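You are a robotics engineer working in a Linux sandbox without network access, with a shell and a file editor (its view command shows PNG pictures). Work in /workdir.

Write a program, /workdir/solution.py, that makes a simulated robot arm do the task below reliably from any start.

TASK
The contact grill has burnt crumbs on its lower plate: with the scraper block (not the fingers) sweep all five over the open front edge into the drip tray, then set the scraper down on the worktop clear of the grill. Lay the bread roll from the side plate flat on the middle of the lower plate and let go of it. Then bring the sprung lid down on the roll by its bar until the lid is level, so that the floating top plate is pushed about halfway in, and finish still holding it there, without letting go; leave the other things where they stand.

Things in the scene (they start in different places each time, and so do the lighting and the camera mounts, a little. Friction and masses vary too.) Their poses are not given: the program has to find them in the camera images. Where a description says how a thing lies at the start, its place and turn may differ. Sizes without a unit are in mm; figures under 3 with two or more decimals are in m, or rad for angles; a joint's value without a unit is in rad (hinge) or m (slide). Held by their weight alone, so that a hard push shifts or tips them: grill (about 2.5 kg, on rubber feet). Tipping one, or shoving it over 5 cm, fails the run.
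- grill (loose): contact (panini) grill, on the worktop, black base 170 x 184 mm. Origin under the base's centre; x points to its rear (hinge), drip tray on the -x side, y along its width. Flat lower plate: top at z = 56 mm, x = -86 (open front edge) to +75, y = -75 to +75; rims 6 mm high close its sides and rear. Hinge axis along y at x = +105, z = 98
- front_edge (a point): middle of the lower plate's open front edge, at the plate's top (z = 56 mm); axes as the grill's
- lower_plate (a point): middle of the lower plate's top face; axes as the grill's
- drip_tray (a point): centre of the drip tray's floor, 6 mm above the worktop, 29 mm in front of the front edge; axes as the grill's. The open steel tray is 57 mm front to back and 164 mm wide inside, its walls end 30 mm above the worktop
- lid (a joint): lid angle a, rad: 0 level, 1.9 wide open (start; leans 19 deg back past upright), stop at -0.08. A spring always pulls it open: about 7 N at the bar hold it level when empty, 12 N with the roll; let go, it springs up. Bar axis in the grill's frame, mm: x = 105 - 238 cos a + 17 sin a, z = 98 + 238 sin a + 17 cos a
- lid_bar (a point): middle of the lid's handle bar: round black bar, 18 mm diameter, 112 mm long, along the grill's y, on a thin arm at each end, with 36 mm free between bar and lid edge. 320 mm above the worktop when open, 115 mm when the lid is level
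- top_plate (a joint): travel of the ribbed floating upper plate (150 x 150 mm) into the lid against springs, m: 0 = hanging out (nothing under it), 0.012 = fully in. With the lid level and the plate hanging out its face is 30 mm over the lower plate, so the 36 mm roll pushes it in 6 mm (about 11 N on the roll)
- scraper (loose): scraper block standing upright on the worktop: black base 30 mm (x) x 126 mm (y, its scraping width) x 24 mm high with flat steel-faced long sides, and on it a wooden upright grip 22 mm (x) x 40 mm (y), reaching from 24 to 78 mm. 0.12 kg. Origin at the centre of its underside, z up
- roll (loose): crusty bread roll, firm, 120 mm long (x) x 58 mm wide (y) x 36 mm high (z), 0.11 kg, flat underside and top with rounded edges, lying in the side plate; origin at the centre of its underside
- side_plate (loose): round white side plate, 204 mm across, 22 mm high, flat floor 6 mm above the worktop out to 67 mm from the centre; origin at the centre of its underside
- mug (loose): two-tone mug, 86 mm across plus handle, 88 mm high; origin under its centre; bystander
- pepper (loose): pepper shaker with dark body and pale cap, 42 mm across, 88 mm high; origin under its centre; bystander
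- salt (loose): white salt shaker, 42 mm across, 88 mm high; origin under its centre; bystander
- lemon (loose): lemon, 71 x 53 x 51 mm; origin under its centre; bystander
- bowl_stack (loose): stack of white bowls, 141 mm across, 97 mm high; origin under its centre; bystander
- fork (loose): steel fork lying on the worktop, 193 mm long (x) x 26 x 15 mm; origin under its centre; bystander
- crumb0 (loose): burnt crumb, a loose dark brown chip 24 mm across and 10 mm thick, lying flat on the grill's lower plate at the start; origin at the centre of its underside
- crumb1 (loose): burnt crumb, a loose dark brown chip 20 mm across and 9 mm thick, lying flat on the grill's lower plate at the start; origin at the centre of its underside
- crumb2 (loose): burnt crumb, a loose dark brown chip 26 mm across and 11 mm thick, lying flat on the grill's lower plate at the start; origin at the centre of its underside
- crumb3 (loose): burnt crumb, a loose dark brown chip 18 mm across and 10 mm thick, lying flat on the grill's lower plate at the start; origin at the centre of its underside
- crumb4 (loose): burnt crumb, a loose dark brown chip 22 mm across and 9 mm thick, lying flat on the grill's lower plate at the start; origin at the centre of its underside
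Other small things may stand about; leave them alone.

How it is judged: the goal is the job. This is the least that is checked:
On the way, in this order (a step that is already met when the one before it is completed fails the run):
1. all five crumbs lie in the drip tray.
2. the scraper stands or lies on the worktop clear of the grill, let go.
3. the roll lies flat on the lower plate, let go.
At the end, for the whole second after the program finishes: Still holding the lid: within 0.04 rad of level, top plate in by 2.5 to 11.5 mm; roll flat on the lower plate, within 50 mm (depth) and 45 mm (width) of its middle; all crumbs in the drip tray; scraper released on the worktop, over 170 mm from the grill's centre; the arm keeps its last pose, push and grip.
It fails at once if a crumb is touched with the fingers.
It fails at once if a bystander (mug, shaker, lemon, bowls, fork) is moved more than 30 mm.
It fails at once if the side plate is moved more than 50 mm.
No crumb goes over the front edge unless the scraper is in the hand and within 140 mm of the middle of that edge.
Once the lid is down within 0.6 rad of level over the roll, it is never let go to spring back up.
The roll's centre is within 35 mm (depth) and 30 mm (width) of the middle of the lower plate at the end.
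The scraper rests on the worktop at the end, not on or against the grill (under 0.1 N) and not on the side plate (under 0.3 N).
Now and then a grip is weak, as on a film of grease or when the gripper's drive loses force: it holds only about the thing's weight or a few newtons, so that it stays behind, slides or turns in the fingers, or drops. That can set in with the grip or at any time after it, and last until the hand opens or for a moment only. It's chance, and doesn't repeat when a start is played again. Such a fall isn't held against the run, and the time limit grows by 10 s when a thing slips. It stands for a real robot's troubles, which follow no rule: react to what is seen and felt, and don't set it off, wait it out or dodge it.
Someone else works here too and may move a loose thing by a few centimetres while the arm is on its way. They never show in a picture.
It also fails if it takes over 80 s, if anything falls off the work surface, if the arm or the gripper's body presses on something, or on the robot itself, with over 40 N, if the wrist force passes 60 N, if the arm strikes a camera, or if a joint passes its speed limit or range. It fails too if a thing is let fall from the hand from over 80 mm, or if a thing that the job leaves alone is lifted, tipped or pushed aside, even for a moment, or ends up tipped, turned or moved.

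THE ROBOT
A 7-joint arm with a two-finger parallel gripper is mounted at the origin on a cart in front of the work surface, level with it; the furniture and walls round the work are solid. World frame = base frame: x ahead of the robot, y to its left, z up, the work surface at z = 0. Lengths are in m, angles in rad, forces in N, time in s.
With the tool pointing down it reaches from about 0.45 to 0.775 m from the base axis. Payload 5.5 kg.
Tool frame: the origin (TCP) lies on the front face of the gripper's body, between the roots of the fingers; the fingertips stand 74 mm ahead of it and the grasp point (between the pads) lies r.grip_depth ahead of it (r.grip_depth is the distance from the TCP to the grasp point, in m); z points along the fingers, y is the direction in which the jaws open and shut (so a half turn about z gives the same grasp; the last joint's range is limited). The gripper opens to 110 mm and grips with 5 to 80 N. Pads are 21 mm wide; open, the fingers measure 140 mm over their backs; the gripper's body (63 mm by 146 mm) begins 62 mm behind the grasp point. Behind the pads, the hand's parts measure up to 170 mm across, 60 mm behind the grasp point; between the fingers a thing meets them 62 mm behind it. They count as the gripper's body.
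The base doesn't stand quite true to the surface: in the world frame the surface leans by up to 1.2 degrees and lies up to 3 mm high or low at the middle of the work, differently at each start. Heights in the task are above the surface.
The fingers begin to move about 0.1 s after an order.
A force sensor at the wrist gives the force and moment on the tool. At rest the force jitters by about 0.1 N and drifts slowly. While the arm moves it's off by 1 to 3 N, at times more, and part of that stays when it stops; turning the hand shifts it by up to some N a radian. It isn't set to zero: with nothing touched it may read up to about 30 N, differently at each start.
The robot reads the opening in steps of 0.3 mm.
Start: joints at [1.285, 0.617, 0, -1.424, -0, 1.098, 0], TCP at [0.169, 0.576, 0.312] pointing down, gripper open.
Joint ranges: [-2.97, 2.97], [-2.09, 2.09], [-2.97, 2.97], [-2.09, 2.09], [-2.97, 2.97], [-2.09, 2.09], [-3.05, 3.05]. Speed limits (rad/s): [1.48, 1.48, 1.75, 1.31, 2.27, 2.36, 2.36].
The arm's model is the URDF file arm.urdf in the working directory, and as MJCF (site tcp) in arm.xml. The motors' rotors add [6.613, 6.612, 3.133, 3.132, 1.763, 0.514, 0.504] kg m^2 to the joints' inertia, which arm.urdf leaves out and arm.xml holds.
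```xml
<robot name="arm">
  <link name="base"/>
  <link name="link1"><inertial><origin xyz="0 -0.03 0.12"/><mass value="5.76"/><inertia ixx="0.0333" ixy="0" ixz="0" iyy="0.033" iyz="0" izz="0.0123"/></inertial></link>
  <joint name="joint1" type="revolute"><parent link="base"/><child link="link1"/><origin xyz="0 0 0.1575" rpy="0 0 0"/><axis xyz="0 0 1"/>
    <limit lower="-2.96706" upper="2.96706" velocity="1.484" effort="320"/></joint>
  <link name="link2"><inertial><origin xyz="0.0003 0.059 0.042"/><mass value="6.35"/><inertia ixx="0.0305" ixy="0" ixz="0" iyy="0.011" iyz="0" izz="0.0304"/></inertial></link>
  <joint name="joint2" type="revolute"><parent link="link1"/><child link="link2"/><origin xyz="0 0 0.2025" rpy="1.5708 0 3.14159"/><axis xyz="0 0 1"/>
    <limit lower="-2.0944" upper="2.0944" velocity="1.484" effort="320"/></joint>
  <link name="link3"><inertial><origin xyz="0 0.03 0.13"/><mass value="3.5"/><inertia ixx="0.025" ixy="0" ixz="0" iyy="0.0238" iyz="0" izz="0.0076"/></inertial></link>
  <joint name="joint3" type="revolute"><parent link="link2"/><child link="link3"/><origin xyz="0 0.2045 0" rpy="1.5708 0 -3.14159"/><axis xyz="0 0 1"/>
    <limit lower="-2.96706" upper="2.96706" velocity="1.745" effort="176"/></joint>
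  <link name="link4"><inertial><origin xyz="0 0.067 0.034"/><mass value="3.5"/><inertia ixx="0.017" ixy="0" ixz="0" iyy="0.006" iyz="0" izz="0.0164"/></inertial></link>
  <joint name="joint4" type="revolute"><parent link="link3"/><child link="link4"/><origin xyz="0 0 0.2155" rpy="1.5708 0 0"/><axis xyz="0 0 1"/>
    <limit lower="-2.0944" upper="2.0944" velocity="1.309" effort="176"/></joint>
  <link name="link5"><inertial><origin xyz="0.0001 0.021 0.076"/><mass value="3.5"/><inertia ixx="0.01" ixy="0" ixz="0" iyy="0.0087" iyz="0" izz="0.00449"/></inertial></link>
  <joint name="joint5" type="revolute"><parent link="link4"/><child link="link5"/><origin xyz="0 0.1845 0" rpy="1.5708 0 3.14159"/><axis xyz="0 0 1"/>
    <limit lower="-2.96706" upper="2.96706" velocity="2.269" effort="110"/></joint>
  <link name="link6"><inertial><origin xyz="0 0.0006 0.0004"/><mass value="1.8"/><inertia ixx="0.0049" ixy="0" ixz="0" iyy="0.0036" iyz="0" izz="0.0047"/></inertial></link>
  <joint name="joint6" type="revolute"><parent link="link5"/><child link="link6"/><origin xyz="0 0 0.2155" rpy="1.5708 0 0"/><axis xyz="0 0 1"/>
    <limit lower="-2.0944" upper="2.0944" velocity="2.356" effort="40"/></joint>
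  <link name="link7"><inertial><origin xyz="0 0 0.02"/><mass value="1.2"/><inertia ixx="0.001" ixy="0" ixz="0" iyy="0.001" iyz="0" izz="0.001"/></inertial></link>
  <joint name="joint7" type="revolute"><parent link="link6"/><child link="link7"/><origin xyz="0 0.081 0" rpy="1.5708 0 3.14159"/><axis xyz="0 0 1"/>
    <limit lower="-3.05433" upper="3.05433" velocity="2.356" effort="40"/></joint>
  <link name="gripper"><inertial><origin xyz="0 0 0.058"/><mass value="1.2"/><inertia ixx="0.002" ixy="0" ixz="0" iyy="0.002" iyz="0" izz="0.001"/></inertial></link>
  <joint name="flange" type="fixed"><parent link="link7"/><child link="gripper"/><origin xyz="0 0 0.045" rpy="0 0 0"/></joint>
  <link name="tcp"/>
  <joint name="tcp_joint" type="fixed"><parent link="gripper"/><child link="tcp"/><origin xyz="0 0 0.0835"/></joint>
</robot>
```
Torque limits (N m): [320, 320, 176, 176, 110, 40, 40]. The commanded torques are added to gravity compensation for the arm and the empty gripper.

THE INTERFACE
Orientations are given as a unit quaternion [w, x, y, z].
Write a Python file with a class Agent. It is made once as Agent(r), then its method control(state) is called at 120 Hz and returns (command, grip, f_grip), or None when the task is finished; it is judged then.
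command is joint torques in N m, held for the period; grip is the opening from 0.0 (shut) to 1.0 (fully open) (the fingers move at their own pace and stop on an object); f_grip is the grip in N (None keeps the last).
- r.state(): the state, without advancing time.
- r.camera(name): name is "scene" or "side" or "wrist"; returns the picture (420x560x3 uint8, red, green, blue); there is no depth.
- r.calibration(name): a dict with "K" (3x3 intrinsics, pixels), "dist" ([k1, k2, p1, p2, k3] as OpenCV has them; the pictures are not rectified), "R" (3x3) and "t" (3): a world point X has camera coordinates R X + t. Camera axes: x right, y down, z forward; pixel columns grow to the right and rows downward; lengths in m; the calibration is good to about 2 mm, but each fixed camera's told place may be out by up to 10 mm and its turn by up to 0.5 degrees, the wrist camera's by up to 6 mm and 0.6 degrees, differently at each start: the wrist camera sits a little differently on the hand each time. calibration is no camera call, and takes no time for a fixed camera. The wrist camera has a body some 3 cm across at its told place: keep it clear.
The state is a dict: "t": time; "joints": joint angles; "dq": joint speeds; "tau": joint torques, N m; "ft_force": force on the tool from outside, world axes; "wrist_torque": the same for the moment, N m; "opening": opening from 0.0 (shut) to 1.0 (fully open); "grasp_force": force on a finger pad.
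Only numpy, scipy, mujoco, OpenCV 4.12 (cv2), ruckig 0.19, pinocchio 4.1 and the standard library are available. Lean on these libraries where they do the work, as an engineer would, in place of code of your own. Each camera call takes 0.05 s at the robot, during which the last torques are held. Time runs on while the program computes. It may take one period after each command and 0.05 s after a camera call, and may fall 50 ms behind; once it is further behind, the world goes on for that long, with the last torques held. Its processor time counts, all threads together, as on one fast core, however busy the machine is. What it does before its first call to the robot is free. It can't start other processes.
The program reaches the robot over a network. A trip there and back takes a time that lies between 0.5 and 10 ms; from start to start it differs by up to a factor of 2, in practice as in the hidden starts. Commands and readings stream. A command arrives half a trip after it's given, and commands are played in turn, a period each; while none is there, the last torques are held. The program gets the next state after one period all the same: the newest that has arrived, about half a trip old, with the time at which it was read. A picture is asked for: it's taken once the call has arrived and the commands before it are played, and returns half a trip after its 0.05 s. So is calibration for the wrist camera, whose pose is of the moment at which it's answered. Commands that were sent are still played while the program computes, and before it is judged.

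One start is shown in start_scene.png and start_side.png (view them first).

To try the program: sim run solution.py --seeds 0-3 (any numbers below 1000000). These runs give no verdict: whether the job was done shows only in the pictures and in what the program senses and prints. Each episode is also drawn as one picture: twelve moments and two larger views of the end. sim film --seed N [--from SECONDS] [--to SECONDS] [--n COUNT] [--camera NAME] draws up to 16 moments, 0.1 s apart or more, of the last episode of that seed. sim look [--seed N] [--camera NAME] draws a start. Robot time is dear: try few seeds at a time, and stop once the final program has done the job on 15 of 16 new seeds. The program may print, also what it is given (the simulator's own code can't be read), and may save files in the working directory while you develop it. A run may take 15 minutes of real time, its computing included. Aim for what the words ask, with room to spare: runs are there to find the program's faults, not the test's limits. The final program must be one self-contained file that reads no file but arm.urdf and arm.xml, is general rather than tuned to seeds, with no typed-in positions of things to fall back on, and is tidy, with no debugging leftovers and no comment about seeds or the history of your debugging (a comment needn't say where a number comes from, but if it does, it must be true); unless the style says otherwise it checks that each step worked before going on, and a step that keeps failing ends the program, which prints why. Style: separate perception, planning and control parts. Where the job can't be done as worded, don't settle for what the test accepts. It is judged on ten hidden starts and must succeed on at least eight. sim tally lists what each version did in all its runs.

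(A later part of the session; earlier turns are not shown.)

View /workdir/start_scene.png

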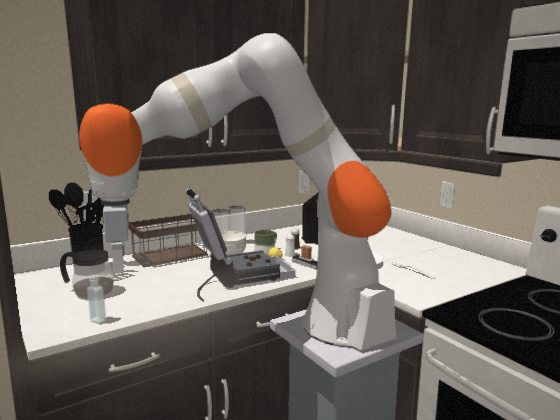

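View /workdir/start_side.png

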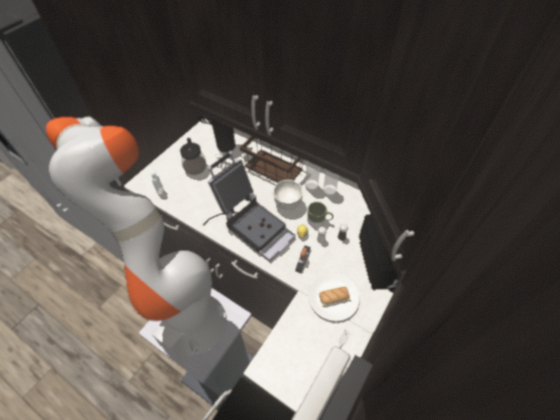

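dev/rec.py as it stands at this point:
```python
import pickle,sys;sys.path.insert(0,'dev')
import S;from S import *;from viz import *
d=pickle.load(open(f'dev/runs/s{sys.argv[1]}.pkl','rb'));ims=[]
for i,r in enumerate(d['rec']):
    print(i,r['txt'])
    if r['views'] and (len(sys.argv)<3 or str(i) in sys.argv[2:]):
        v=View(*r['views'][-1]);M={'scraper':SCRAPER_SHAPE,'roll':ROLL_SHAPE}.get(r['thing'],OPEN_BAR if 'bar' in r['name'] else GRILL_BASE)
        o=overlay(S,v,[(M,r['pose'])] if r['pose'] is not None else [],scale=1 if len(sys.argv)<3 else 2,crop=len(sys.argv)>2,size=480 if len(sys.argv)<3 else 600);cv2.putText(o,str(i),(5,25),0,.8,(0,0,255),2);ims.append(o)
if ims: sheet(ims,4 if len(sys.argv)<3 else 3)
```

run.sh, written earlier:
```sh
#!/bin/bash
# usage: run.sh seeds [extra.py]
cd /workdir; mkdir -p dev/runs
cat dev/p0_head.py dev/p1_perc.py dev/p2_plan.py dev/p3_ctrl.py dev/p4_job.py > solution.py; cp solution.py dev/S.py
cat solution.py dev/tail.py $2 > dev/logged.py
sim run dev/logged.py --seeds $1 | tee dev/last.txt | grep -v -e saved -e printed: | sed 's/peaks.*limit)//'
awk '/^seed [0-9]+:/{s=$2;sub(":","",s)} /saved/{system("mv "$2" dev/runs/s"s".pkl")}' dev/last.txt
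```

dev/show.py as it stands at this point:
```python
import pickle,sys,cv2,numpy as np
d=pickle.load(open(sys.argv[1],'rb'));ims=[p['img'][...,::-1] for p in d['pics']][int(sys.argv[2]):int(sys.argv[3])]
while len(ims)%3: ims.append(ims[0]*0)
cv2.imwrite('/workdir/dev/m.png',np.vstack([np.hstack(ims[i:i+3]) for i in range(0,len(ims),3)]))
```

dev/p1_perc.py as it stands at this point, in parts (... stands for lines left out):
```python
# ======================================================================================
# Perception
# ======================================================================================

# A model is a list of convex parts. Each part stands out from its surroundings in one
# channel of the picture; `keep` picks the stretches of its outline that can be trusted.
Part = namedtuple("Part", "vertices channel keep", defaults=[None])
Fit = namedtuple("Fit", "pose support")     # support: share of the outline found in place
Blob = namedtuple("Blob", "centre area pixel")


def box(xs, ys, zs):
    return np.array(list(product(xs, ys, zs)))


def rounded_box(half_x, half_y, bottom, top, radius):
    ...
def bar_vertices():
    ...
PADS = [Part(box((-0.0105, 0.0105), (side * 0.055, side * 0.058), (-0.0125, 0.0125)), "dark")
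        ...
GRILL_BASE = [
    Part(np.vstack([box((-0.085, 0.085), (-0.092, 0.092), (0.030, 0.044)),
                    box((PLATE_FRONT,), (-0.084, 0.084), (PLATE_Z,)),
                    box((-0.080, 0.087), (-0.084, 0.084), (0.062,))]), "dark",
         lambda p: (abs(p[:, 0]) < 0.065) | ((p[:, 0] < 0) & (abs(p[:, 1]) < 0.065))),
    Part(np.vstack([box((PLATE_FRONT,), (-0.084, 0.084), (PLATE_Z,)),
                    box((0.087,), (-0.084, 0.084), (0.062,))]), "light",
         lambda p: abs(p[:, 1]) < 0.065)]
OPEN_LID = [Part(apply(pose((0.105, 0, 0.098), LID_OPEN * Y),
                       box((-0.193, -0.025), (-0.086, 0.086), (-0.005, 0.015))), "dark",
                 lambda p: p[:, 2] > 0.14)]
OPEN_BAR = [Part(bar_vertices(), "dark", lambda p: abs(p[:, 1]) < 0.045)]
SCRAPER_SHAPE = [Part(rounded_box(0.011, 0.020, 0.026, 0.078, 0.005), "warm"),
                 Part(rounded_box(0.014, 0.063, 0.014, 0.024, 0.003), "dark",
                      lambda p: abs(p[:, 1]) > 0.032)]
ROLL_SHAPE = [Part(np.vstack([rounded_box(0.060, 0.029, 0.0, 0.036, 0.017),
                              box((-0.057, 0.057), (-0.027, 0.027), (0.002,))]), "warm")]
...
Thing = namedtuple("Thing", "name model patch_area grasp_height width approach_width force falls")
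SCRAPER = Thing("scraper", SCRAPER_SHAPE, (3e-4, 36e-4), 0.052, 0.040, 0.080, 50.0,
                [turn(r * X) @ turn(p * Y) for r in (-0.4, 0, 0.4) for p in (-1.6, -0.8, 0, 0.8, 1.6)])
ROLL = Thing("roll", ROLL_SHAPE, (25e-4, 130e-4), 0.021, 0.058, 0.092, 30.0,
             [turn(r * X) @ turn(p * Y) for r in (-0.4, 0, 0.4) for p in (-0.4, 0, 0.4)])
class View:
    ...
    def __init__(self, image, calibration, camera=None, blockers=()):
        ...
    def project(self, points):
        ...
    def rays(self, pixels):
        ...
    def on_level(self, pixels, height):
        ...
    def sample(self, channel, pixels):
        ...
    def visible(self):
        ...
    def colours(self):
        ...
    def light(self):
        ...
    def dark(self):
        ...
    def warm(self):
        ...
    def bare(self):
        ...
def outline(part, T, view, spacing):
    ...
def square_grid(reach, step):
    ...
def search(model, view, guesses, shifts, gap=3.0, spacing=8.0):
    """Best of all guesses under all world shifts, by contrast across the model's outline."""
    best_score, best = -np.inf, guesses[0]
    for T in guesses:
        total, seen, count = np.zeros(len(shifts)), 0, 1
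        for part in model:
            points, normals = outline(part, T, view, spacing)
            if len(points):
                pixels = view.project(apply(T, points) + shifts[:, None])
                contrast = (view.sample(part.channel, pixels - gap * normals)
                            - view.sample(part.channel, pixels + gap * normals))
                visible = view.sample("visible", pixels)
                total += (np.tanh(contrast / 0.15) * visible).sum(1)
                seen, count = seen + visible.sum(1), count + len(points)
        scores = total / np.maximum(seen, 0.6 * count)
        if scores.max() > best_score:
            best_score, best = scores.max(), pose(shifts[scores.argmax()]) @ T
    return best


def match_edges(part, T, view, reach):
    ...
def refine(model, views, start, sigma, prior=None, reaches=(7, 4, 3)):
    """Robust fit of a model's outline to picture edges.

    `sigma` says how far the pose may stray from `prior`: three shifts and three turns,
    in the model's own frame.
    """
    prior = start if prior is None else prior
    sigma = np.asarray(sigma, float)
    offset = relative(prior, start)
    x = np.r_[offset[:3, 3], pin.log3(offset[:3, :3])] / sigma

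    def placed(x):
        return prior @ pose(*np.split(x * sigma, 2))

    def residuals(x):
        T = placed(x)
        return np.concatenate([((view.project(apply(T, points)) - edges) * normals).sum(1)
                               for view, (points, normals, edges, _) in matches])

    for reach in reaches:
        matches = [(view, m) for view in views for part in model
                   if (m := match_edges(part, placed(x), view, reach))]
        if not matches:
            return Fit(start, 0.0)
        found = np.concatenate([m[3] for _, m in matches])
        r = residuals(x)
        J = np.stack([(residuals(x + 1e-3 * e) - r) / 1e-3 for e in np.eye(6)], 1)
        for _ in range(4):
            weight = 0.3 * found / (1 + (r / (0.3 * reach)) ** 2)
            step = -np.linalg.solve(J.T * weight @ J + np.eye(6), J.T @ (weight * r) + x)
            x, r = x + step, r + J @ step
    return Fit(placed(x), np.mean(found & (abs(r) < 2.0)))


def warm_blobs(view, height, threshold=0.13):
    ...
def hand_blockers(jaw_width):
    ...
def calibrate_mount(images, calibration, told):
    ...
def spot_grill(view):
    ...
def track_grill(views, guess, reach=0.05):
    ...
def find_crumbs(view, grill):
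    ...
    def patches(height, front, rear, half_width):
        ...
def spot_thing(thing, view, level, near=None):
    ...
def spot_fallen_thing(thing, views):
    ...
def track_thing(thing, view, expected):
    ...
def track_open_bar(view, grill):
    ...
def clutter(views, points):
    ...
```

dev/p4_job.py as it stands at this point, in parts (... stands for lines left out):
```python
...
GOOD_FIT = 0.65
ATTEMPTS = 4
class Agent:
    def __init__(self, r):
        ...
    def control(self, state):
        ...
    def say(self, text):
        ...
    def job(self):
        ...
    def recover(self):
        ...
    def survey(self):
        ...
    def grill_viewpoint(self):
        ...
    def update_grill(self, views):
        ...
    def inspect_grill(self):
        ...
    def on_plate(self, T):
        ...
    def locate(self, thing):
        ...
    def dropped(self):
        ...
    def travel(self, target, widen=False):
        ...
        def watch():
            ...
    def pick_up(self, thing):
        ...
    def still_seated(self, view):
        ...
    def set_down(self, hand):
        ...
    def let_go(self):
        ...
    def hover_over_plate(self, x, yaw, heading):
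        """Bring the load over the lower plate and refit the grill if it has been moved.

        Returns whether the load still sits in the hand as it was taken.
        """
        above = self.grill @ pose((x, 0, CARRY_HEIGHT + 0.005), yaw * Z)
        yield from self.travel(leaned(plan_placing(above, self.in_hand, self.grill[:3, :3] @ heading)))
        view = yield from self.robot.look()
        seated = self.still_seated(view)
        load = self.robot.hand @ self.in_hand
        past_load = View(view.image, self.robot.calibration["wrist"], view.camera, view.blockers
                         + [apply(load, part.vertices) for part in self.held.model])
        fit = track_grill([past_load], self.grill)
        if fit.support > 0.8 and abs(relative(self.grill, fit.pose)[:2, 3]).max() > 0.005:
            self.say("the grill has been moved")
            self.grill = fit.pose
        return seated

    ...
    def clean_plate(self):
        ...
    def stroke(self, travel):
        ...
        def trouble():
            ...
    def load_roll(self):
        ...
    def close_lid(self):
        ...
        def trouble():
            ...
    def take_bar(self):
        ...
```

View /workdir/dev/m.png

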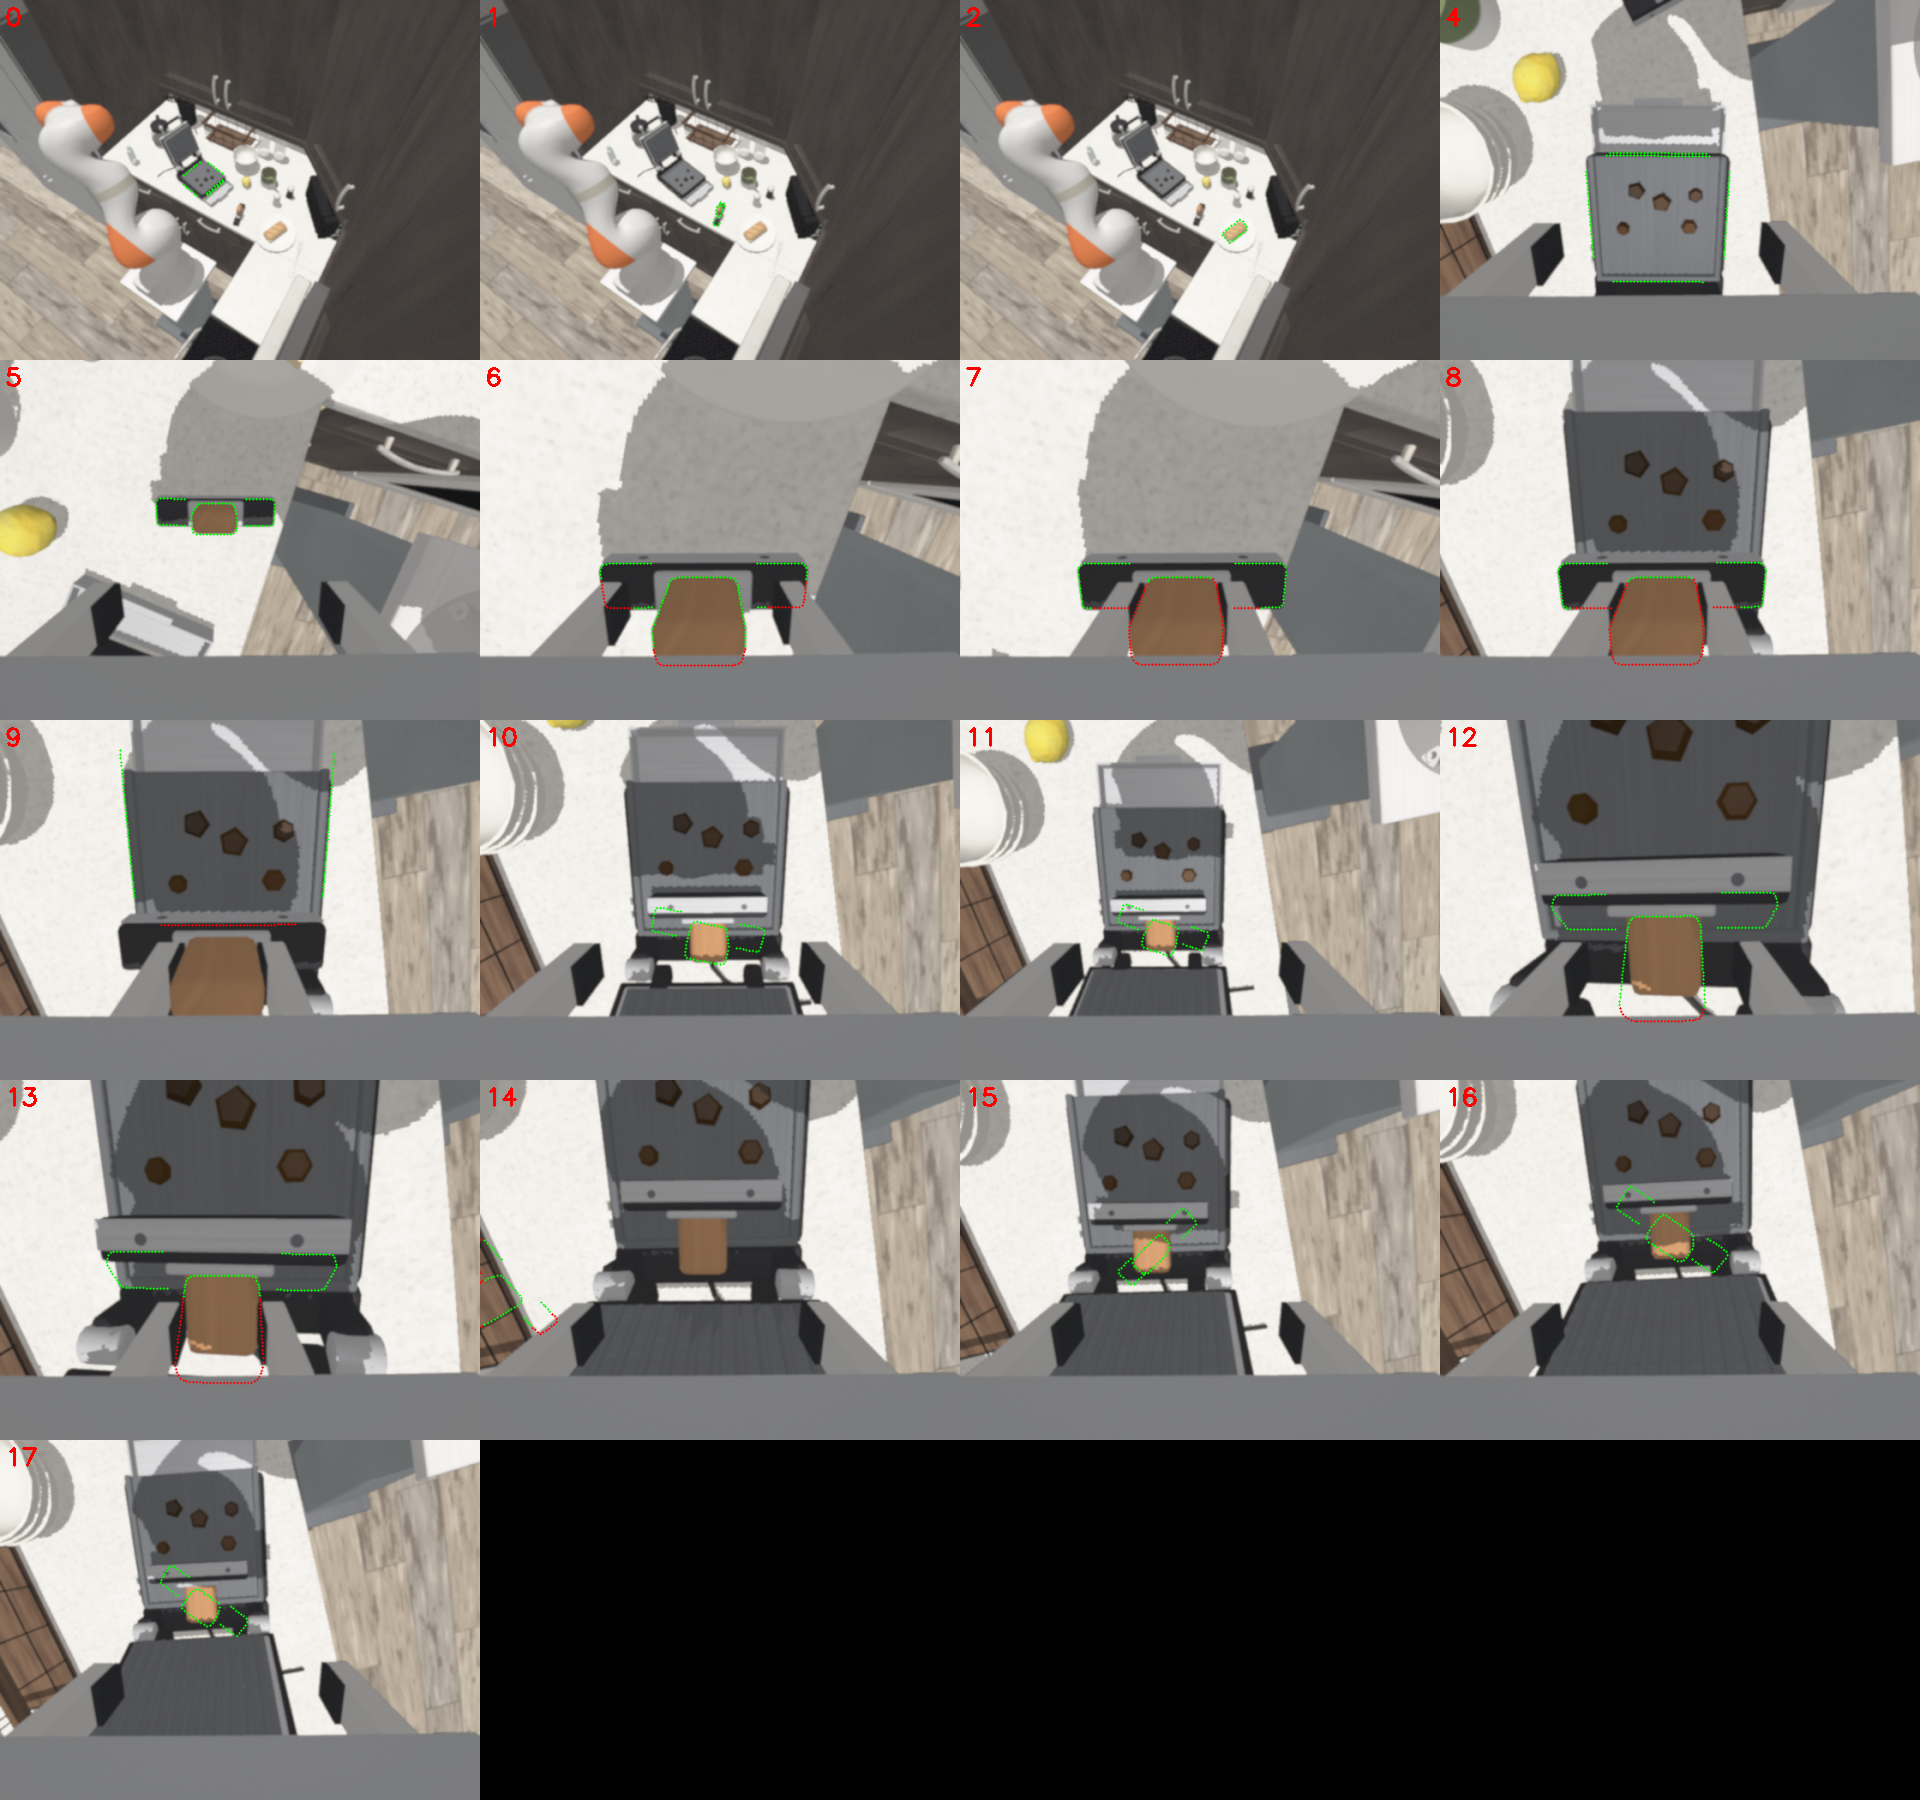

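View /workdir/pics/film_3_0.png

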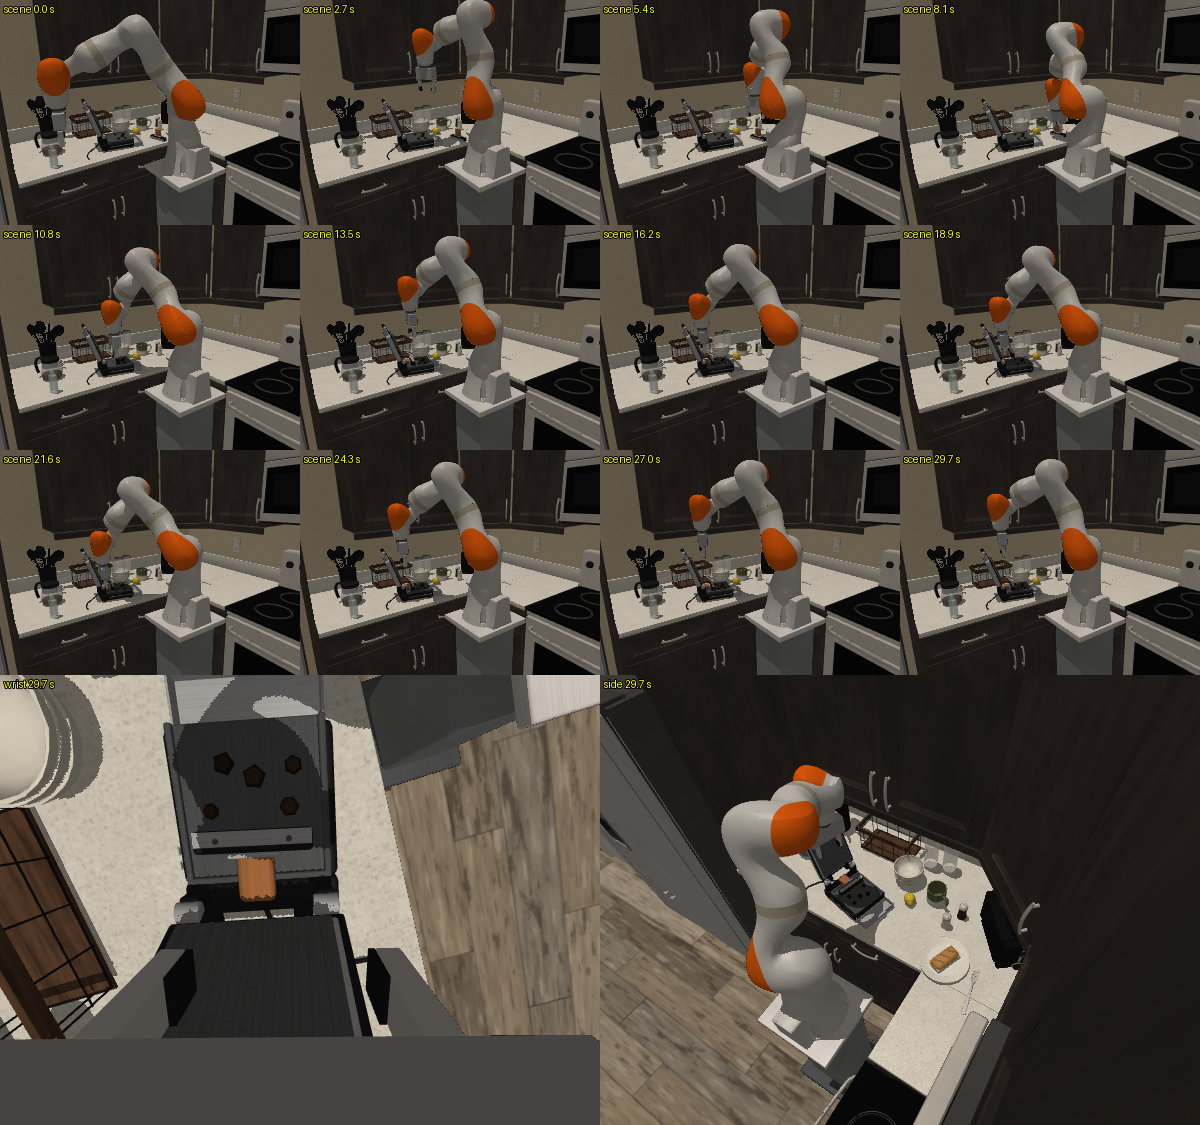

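```bash
cd /workdir; cp dev/runs/s0.pkl dev/runs/stopple.pkl; cat > dev/ed.py <<'E'
def sub(f,*pairs):
    f='/workdir/dev/'+f;s=open(f).read()
    for a,b in zip(pairs[::2],pairs[1::2]):
        assert s.count(a)==1,(s.count(a),a)
        s=s.replace(a,b)
    open(f,'w').write(s)
def between(f,a,b,new):
    f='/workdir/dev/'+f;s=open(f).read();i=s.index(a);j=s.index(b,i) if b else len(s)
    open(f,'w').write(s[:i]+new+s[j:])
E
cd dev; python - <<'E'
from ed import *
sub('p1_perc.py',"total, seen, count = np.zeros(len(shifts)), 0, 1","total, count = np.zeros(len(shifts)), 1",
'''                visible = view.sample("visible", pixels)
                total += (np.tanh(contrast / 0.15) * visible).sum(1)
                seen, count = seen + visible.sum(1), count + len(points)
        scores = total / np.maximum(seen, 0.6 * count)
''','''                total += (np.tanh(contrast / 0.15) * view.sample("visible", pixels)).sum(1)
                count += len(points)
        scores = total / count
''',
'''    return Fit(placed(x), np.mean(found & (abs(r) < 2.0)))
''','''    normals = np.concatenate([m[1] for _, m in matches])
    hit = found & (abs(r) < 2.0)
    return Fit(placed(x), hit.mean(), np.linalg.eigvalsh(normals[hit].T @ normals[hit])[0] > 8)
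''','''Fit = namedtuple("Fit", "pose support")     # support: share of the outline found in place
''','''# support: share of the outline found in place; pinned: edges were found running both ways.
Fit = namedtuple("Fit", "pose support pinned", defaults=[False])
''')
sub('p4_job.py',"if fit.support > 0.8 and abs(relative(self.grill, fit.pose)[:2, 3]).max() > 0.005:","moved = abs(relative(self.grill, fit.pose)[:2, 3]).max() > 0.005\n        if moved and fit.pinned and fit.support > 0.8:")
E
cd ..; dev/run.sh 0; python dev/rec.py 0
```

View /workdir/dev/m.png

```text
seed 0: ran (35.47 s, 0.2 s of it while the program computed)
  : {'wrist_N': 24.31, 'joint_speed': 0.65}
    [  4.2 s] found the grill, with 5 crumbs
    [ 11.2 s] clean_plate: the hand ran into something
    [ 18.3 s] clean_plate: the hand ran into something
    [ 25.4 s] clean_plate: the hand ran into something
    [ 32.5 s] clean_plate: the hand ran into something
    [ 34.0 s] giving up: clean_plate failed 4 times
seed 0 drawn, picture: /workdir/pics/film_4_0.png
1 run
0   0.1 spot_grill  sup 0.95 [478.4 147.3  -0. ] [78.3 -0.   0. ] cpu 0.15 
1   0.1 spot_thing scraper sup 1.00 [ 403.3 -120.5   -0. ] [105.7  -0.    0. ] cpu 0.03 
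2   0.1 spot_thing roll sup 1.00 [ 409.9 -316.5    5.9] [160.  -0.   0.] cpu 0.02 
3   4.2 calibrate_mount  sup 1.00 [ -70.9   -8.7 -122.1] [-89.9   0.1 -15.4] cpu 0.02 [-1.9 -3.2  2.3]
4   4.2 track_grill  sup 1.00 [495.6 150.6  -1.3] [77.7 -0.1  0.1] cpu 0.06 
5   5.4 spot_thing scraper sup 0.94 [ 415.9 -121.3   -2.6] [104.9  -0.3  -0.1] cpu 0.08 
6   6.9 track_thing scraper sup 0.94 [ 415.3 -122.3   -2.1] [104.9   2.   -0.3] cpu 0.02 d=[-0.8  0.8  0.5] 0.040
7   7.9 track_thing scraper sup 1.00 [ 413.8 -121.8   19.2] [105.   -0.2   2.4] cpu 0.01 d=[-0.5 -0.1  1.7] 0.013
8   9.7 track_thing scraper sup 0.94 [502.1 178.8 123. ] [77.8  1.5 -0.1] cpu 0.01 d=[-0.9 -0.2  1.2] 0.027
9   9.7 track_grill  sup 0.99 [494.5 150.1  -1.2] [77.7 -0.2  0.1] cpu 0.03 
10  13.4 spot_thing scraper sup 1.00 [506.2 201.6  55.9] [77.6 -0.3 -0. ] cpu 0.05 
11  14.9 track_thing scraper sup 0.91 [504.8 200.7  59.1] [77.8  1.4 -0.2] cpu 0.02 d=[-1.2  1.1  3.2] 0.029
12  15.8 track_thing scraper sup 0.84 [506.  199.8  80.1] [77.7  1.6 -0.2] cpu 0.01 d=[-1.8 -0.2  4.1] 0.033
13  16.8 track_thing scraper sup 0.94 [501.9 178.5 124.3] [77.8  1.6 -0.1] cpu 0.02 d=[-1.1 -0.   2.5] 0.029
14  16.8 track_grill  sup 0.99 [494.5 150.1  -1.2] [77.7 -0.2  0.1] cpu 0.05 
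15  20.6 spot_thing scraper sup 1.00 [506.5 201.6  55.8] [77.6 -0.3 -0. ] cpu 0.06 
16  22.0 track_thing scraper sup 0.89 [505.  200.6  59.1] [77.8  1.4 -0.2] cpu 0.02 d=[-1.3  1.2  3.3] 0.029
17  23.0 track_thing scraper sup 0.86 [506.1 199.8  80. ] [77.7  1.5 -0.2] cpu 0.02 d=[-1.8 -0.1  4.1] 0.032
18  23.9 track_thing scraper sup 0.94 [501.9 178.5 124.3] [77.8  1.6 -0.2] cpu 0.02 d=[-1.1 -0.   2.6] 0.029
19  23.9 track_grill  sup 0.99 [494.5 150.1  -1.2] [77.7 -0.2  0.1] cpu 0.05 
20  27.7 spot_thing scraper sup 1.00 [506.5 201.5  55.9] [77.7 -0.3 -0. ] cpu 0.06 
21  29.2 track_thing scraper sup 0.91 [505.  200.5  59.1] [77.8  1.4 -0.2] cpu 0.02 d=[-1.3  1.2  3.3] 0.029
22  30.1 track_thing scraper sup 0.86 [506.1 199.7  80. ] [77.8  1.4 -0.2] cpu 0.01 d=[-1.7 -0.1  4.1] 0.031
23  31.0 track_thing scraper sup 0.94 [502.1 178.6 121. ] [77.9  1.4 -0.1] cpu 0.02 d=[-1.  -0.3 -0.8] 0.026
24  31.0 track_grill  sup 0.99 [494.5 150.1  -1.2] [77.7 -0.2  0.1] cpu 0.05
```

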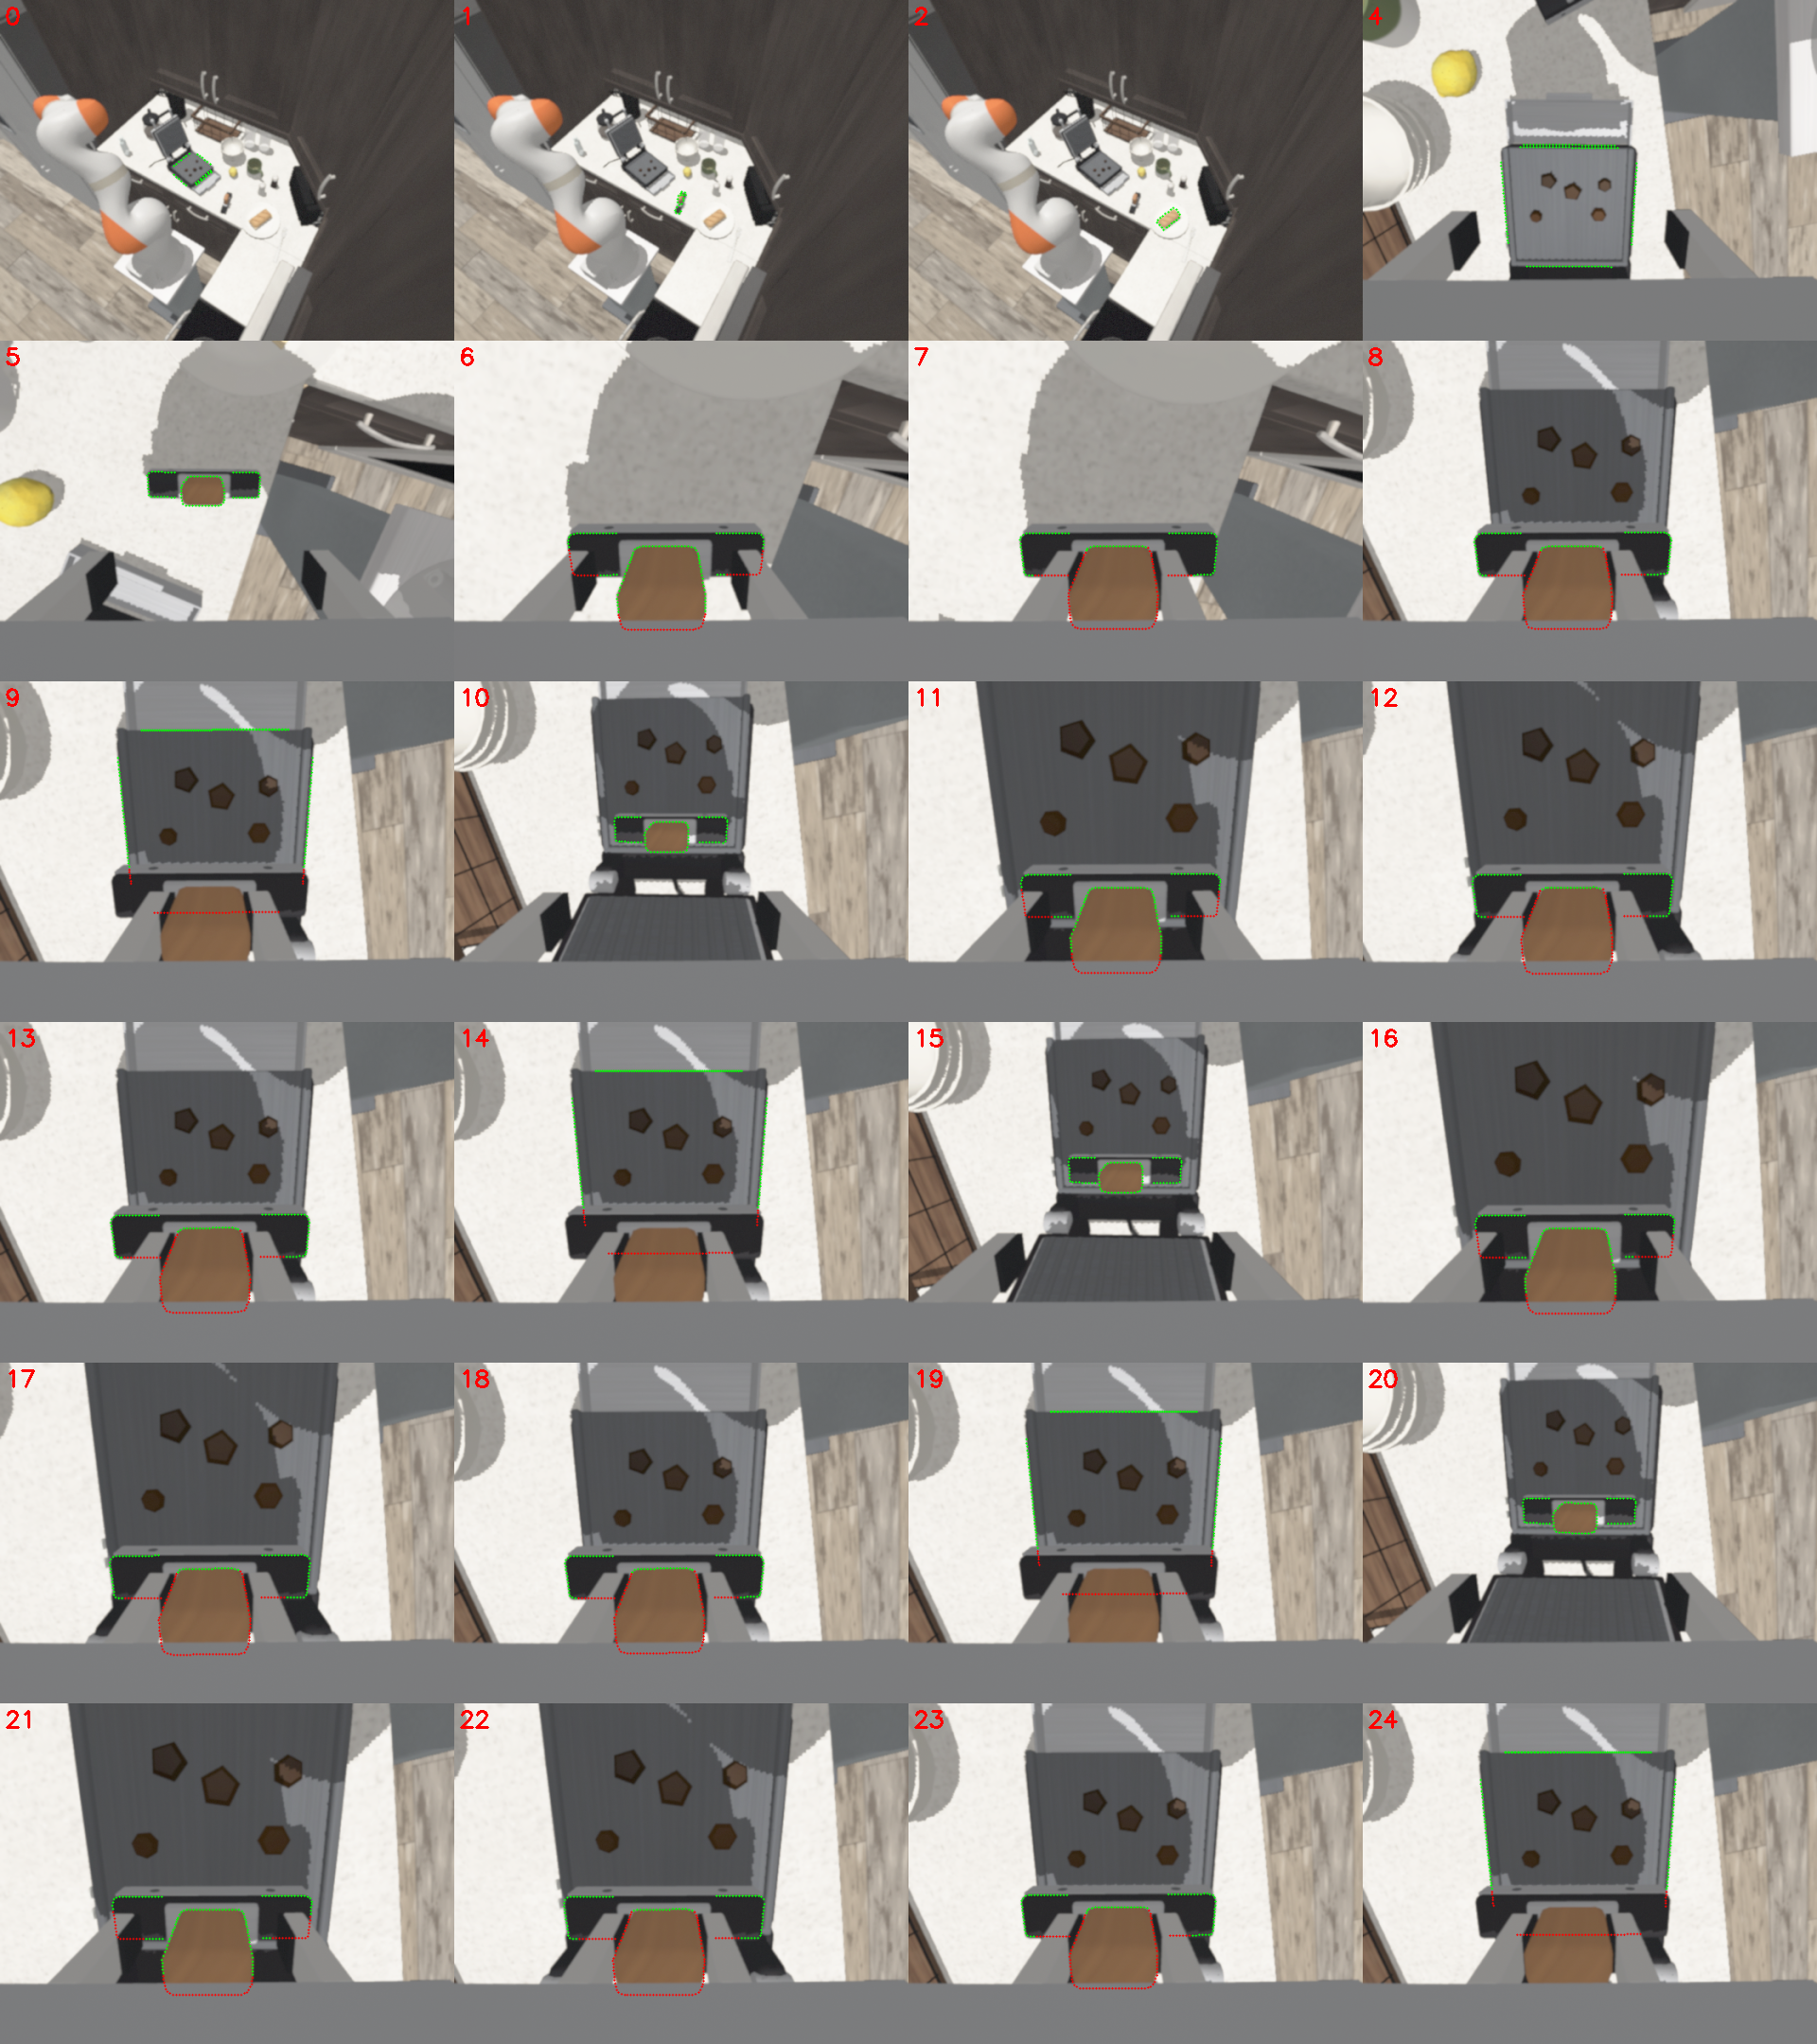

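```bash
cd /workdir; cat > dev/lg.py <<'E'
import pickle,sys;sys.path.insert(0,'dev')
from S import *
np.set_printoptions(precision=1,suppress=True,linewidth=200)
d=pickle.load(open(f'dev/runs/s{sys.argv[1]}.pkl','rb'));a,b=float(sys.argv[2]),float(sys.argv[3])
G=[r['pose'] for r in d['rec'] if r['name']=='track_grill' and r['t']<=max(a,6)][-1]
for l in [l for l in d['log'] if a<=l['t']<=b][::int(sys.argv[4])]:
    print('%.2f'%l['t'],relative(G,l['hand'])[:3,3]*1e3,'err',(l['goal']-l['hand'])[:3,3]@G[:3,:3]*1e3,'F',l['ft_force']@G[:3,:3],'jaw %.1f %.0f'%(l['opening']*110,l['grasp_force']),'soft'*l['soft'])
E
python dev/lg.py 0 10.2 11.5 3;python dev/lg.py 0 6.9 7.9 6
```

```text
10.20 [ 53.4   0.9 162.5] err [-0.2  0.  -1.8] F [  4.9  -1.1 -10.5] jaw 39.7 50 
10.22 [ 53.4   0.9 158.6] err [-0.2  0.  -2.1] F [  4.4   0.5 -10.1] jaw 39.7 50 
10.25 [ 53.3   0.9 154.2] err [-0.1  0.  -2.4] F [  3.9   0.2 -11.3] jaw 39.7 50 
10.28 [ 53.3   0.9 149.5] err [-0.1  0.  -2.5] F [  2.6  -0.6 -11.7] jaw 39.7 50 
10.30 [ 53.2   0.9 144.5] err [-0.1  0.  -2.6] F [  2.7  -2.6 -12. ] jaw 39.7 50 
10.32 [ 53.2   0.9 139.7] err [-0.   0.  -2.5] F [  3.3  -3.6 -13.9] jaw 39.7 50 
10.35 [ 53.1   0.9 135. ] err [-0.   0.  -2.3] F [  2.3  -2.7 -15.3] jaw 39.7 50 
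10.38 [ 53.1   0.9 130.7] err [ 0.  0. -2.] F [  2.6  -2.6 -15.8] jaw 39.7 50 
10.40 [ 53.    0.9 127. ] err [ 0.  -0.  -1.6] F [  4.1  -1.6 -15.3] jaw 39.7 50 
10.43 [ 53.    0.9 124.1] err [ 0.1 -0.  -1.2] F [  3.8  -2.9 -16. ] jaw 39.7 50 
10.45 [ 53.    0.9 122. ] err [ 0.1 -0.  -0.7] F [  4.4  -2.  -16.2] jaw 39.7 50 
10.47 [ 53.    0.9 120.7] err [ 0.1 -0.  -0.3] F [  3.8  -3.  -14.8] jaw 39.7 50 
10.50 [ 53.    0.9 120. ] err [ 0.1 -0.  -0. ] F [  3.5  -2.7 -13.8] jaw 39.7 50 
10.53 [ 53.    0.9 119.7] err [ 0.  -0.   0.1] F [  3.6  -2.3 -13.4] jaw 39.7 50 
10.55 [ 53.    0.9 119.6] err [ 0.  -0.   0.2] F [  3.6  -2.2 -12.9] jaw 39.7 50 
10.57 [ 53.    0.9 119.6] err [ 0.  -0.   0.2] F [  3.5  -2.1 -12.8] jaw 39.7 50 
10.60 [ 53.1   0.9 119.6] err [-0.  -0.   0.2] F [  3.8  -2.3 -12.5] jaw 39.7 50 
10.62 [ 53.1   0.9 119.7] err [-0.  -0.   0.2] F [  3.5  -2.3 -12.6] jaw 39.7 50 
10.65 [ 53.1   0.9 119.7] err [-0.   0.   0.1] F [  3.6  -2.3 -12.4] jaw 39.7 50 
10.68 [ 53.1   0.9 119.8] err [-0.   0.   0.1] F [  3.5  -2.2 -12.4] jaw 39.7 50 
10.70 [ 53.1   0.9 119.8] err [-0.  0.  0.] F [  3.7  -2.3 -12.3] jaw 39.7 50 
10.72 [ 53.1   0.9 119.8] err [-0.  0. -0.] F [  3.5  -2.3 -12.3] jaw 39.7 50 
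10.75 [ 53.1   0.9 119.6] err [-0.   0.1 -0.1] F [  3.4  -2.2 -11.7] jaw 39.7 50 
10.78 [ 53.1   0.9 119.4] err [-0.   0.  -0.2] F [  3.2  -2.1 -11.8] jaw 39.7 50 
10.80 [ 53.1   0.9 119. ] err [-0.   0.  -0.3] F [  2.8  -1.9 -11.9] jaw 39.7 50 
10.82 [ 53.    0.9 118.4] err [ 0.   0.  -0.3] F [  2.9  -2.1 -12.5] jaw 39.7 50 
10.85 [ 53.    0.9 117.8] err [ 0.  -0.  -0.4] F [  3.   -2.  -12.8] jaw 39.7 50 
10.88 [ 53.    0.9 117.1] err [ 0.  -0.  -0.4] F [  3.3  -2.1 -12.5] jaw 39.7 50 
10.90 [ 53.    0.9 116.4] err [ 0.  -0.  -0.4] F [  3.4  -2.7 -12.7] jaw 39.7 50 
10.93 [ 53.    0.9 115.6] err [ 0.  -0.  -0.4] F [  3.   -2.7 -12.9] jaw 39.7 50 
10.95 [ 53.    0.9 114.9] err [-0.  -0.  -0.4] F [  3.4  -2.8 -12.8] jaw 39.7 50 
10.97 [ 53.    0.9 114.1] err [-0.  -0.  -0.4] F [  3.4  -2.4 -12.6] jaw 39.7 50 
11.00 [ 53.    0.9 113.4] err [-0.   0.  -0.4] F [  3.4  -2.6 -13. ] jaw 39.7 50 
11.03 [ 53.    0.9 112.6] err [-0.   0.  -0.4] F [  3.2  -2.5 -12.3] jaw 39.7 50 
11.05 [ 53.1   0.9 111.9] err [-0.  -0.  -0.4] F [  4.1  -3.  -12.6] jaw 39.7 50 
11.07 [ 53.    0.9 111.1] err [-0.  -0.  -0.4] F [  3.6  -2.4 -13.2] jaw 39.7 50 
11.10 [ 53.1   0.9 110.4] err [-0.  -0.  -0.4] F [ 2.3 -3.  -6.7] jaw 39.7 50 
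11.12 [ 53.1   0.9 110.1] err [-0.  0.  0.] F [-0.6  3.7 31.3] jaw 39.7 50 soft
11.15 [ 53.1   0.9 110.3] err [-0.  -0.  -0.2] F [ 3.9 -1.9 -9.8] jaw 39.7 50 soft
11.18 [ 53.1   0.9 110.5] err [-0. -0. -0.] F [  3.8  -1.7 -12.9] jaw 39.7 50 
11.20 [ 53.1   1.  110.6] err [-0.  -0.  -0.1] F [  3.8  -2.  -12.9] jaw 39.7 50 
11.22 [ 53.1   1.  110.6] err [-0. -0. -0.] F [  3.6  -2.2 -13.5] jaw 39.7 50 
11.25 [ 53.1   1.  110.9] err [-0.  -0.   0.1] F [  3.8  -2.1 -13.7] jaw 39.7 50 
11.28 [ 53.1   1.  111.4] err [-0.  -0.   0.2] F [  3.6  -1.8 -13. ] jaw 39.7 50 
11.30 [ 53.1   1.  112.1] err [ 0.  -0.   0.3] F [  3.1  -1.9 -12.5] jaw 39.7 50 
11.32 [ 53.1   1.  112.7] err [ 0.  -0.   0.3] F [  3.3  -1.6 -12. ] jaw 39.7 50 
11.35 [ 53.1   0.9 113.1] err [-0.  -0.   0.2] F [  3.6  -2.  -11.6] jaw 39.7 50 
11.38 [ 53.1   0.9 113.3] err [ 0.  -0.   0.1] F [  3.3  -2.1 -12.3] jaw 39.7 50 
11.40 [ 53.1   0.9 113.4] err [0.  0.  0.1] F [  3.4  -2.1 -12.9] jaw 39.7 50 
11.43 [ 53.1   0.9 113.4] err [0. 0. 0.] F [  3.4  -2.2 -13.1] jaw 39.7 50 
11.45 [ 53.1   0.9 113.5] err [-0.  0. -0.] F [  3.6  -2.  -13. ] jaw 39.7 50 
11.47 [ 53.1   0.9 113.5] err [-0.  0. -0.] F [  3.7  -2.1 -13. ] jaw 39.7 50 
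11.50 [ 53.1   0.9 113.5] err [-0.  0. -0.] F [  3.7  -2.1 -13.1] jaw 39.7 50 
6.92 [-282.8   20.    50.9] err [0.  0.  0.1] F [  4.1  -2.8 -11.4] jaw 80.0 0 
6.97 [-282.8   20.    50.9] err [0. 0. 0.] F [  4.1  -2.9 -11.4] jaw 80.0 0 soft
7.03 [-282.8   20.    50.9] err [0. 0. 0.] F [  4.1  -3.  -11.4] jaw 80.0 0 soft
7.08 [-282.8   20.    50.9] err [-0.  0. -0.] F [  4.   -2.9 -11.4] jaw 79.4 0 soft
7.12 [-282.8   20.    51. ] err [-0.  0. -0.] F [  4.2  -3.  -11.3] jaw 68.6 0 soft
7.17 [-282.8   20.    51. ] err [-0.  0. -0.] F [  4.1  -2.8 -11.5] jaw 51.1 0 soft
7.22 [-282.8   20.    51. ] err [-0. -0. -0.] F [  4.4  -1.6 -12.2] jaw 39.7 50 soft
7.28 [-282.8   20.1   51. ] err [-0. -0. -0.] F [  4.   -3.1 -12.4] jaw 39.7 50 soft
7.33 [-282.8   20.1   51. ] err [-0. -0. -0.] F [  4.1  -3.1 -12.1] jaw 39.7 50 soft
7.38 [-282.8   20.1   51. ] err [ 0. -0.  0.] F [  4.1  -3.2 -12.3] jaw 39.7 50 
7.42 [-282.8   20.1   51.2] err [-0.  -0.   0.1] F [  4.2  -2.4 -13.7] jaw 39.7 50 
7.47 [-282.7   20.2   52.5] err [-0.  -0.1  0.5] F [  4.3  -2.2 -14.7] jaw 39.7 50 
7.53 [-282.7   20.2   55.4] err [-0.  -0.1  1. ] F [  4.6  -2.9 -14.3] jaw 39.7 50 
7.58 [-282.7   20.2   59.6] err [-0.  -0.1  1.2] F [  4.6  -3.4 -14.4] jaw 39.7 50 
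7.62 [-282.7   20.1   64.1] err [-0.  -0.1  1.2] F [  4.   -2.6 -13.1] jaw 39.7 50 
7.67 [-282.7   20.1   67.9] err [-0.  -0.   0.9] F [  3.8  -2.6 -11.5] jaw 39.7 50 
7.72 [-282.7   20.1   70.2] err [-0.  -0.   0.4] F [  4.4  -2.9 -11.8] jaw 39.7 50 
7.78 [-282.8   20.1   71. ] err [ 0.  0. -0.] F [  4.1  -3.4 -12.2] jaw 39.7 50 
7.83 [-282.8   20.1   71.1] err [ 0.  -0.  -0.1] F [  4.3  -3.2 -12.8] jaw 39.7 50 
7.88 [-282.7   20.1   71.1] err [-0.  -0.  -0.1] F [  4.1  -3.  -12.9] jaw 39.7 50
```

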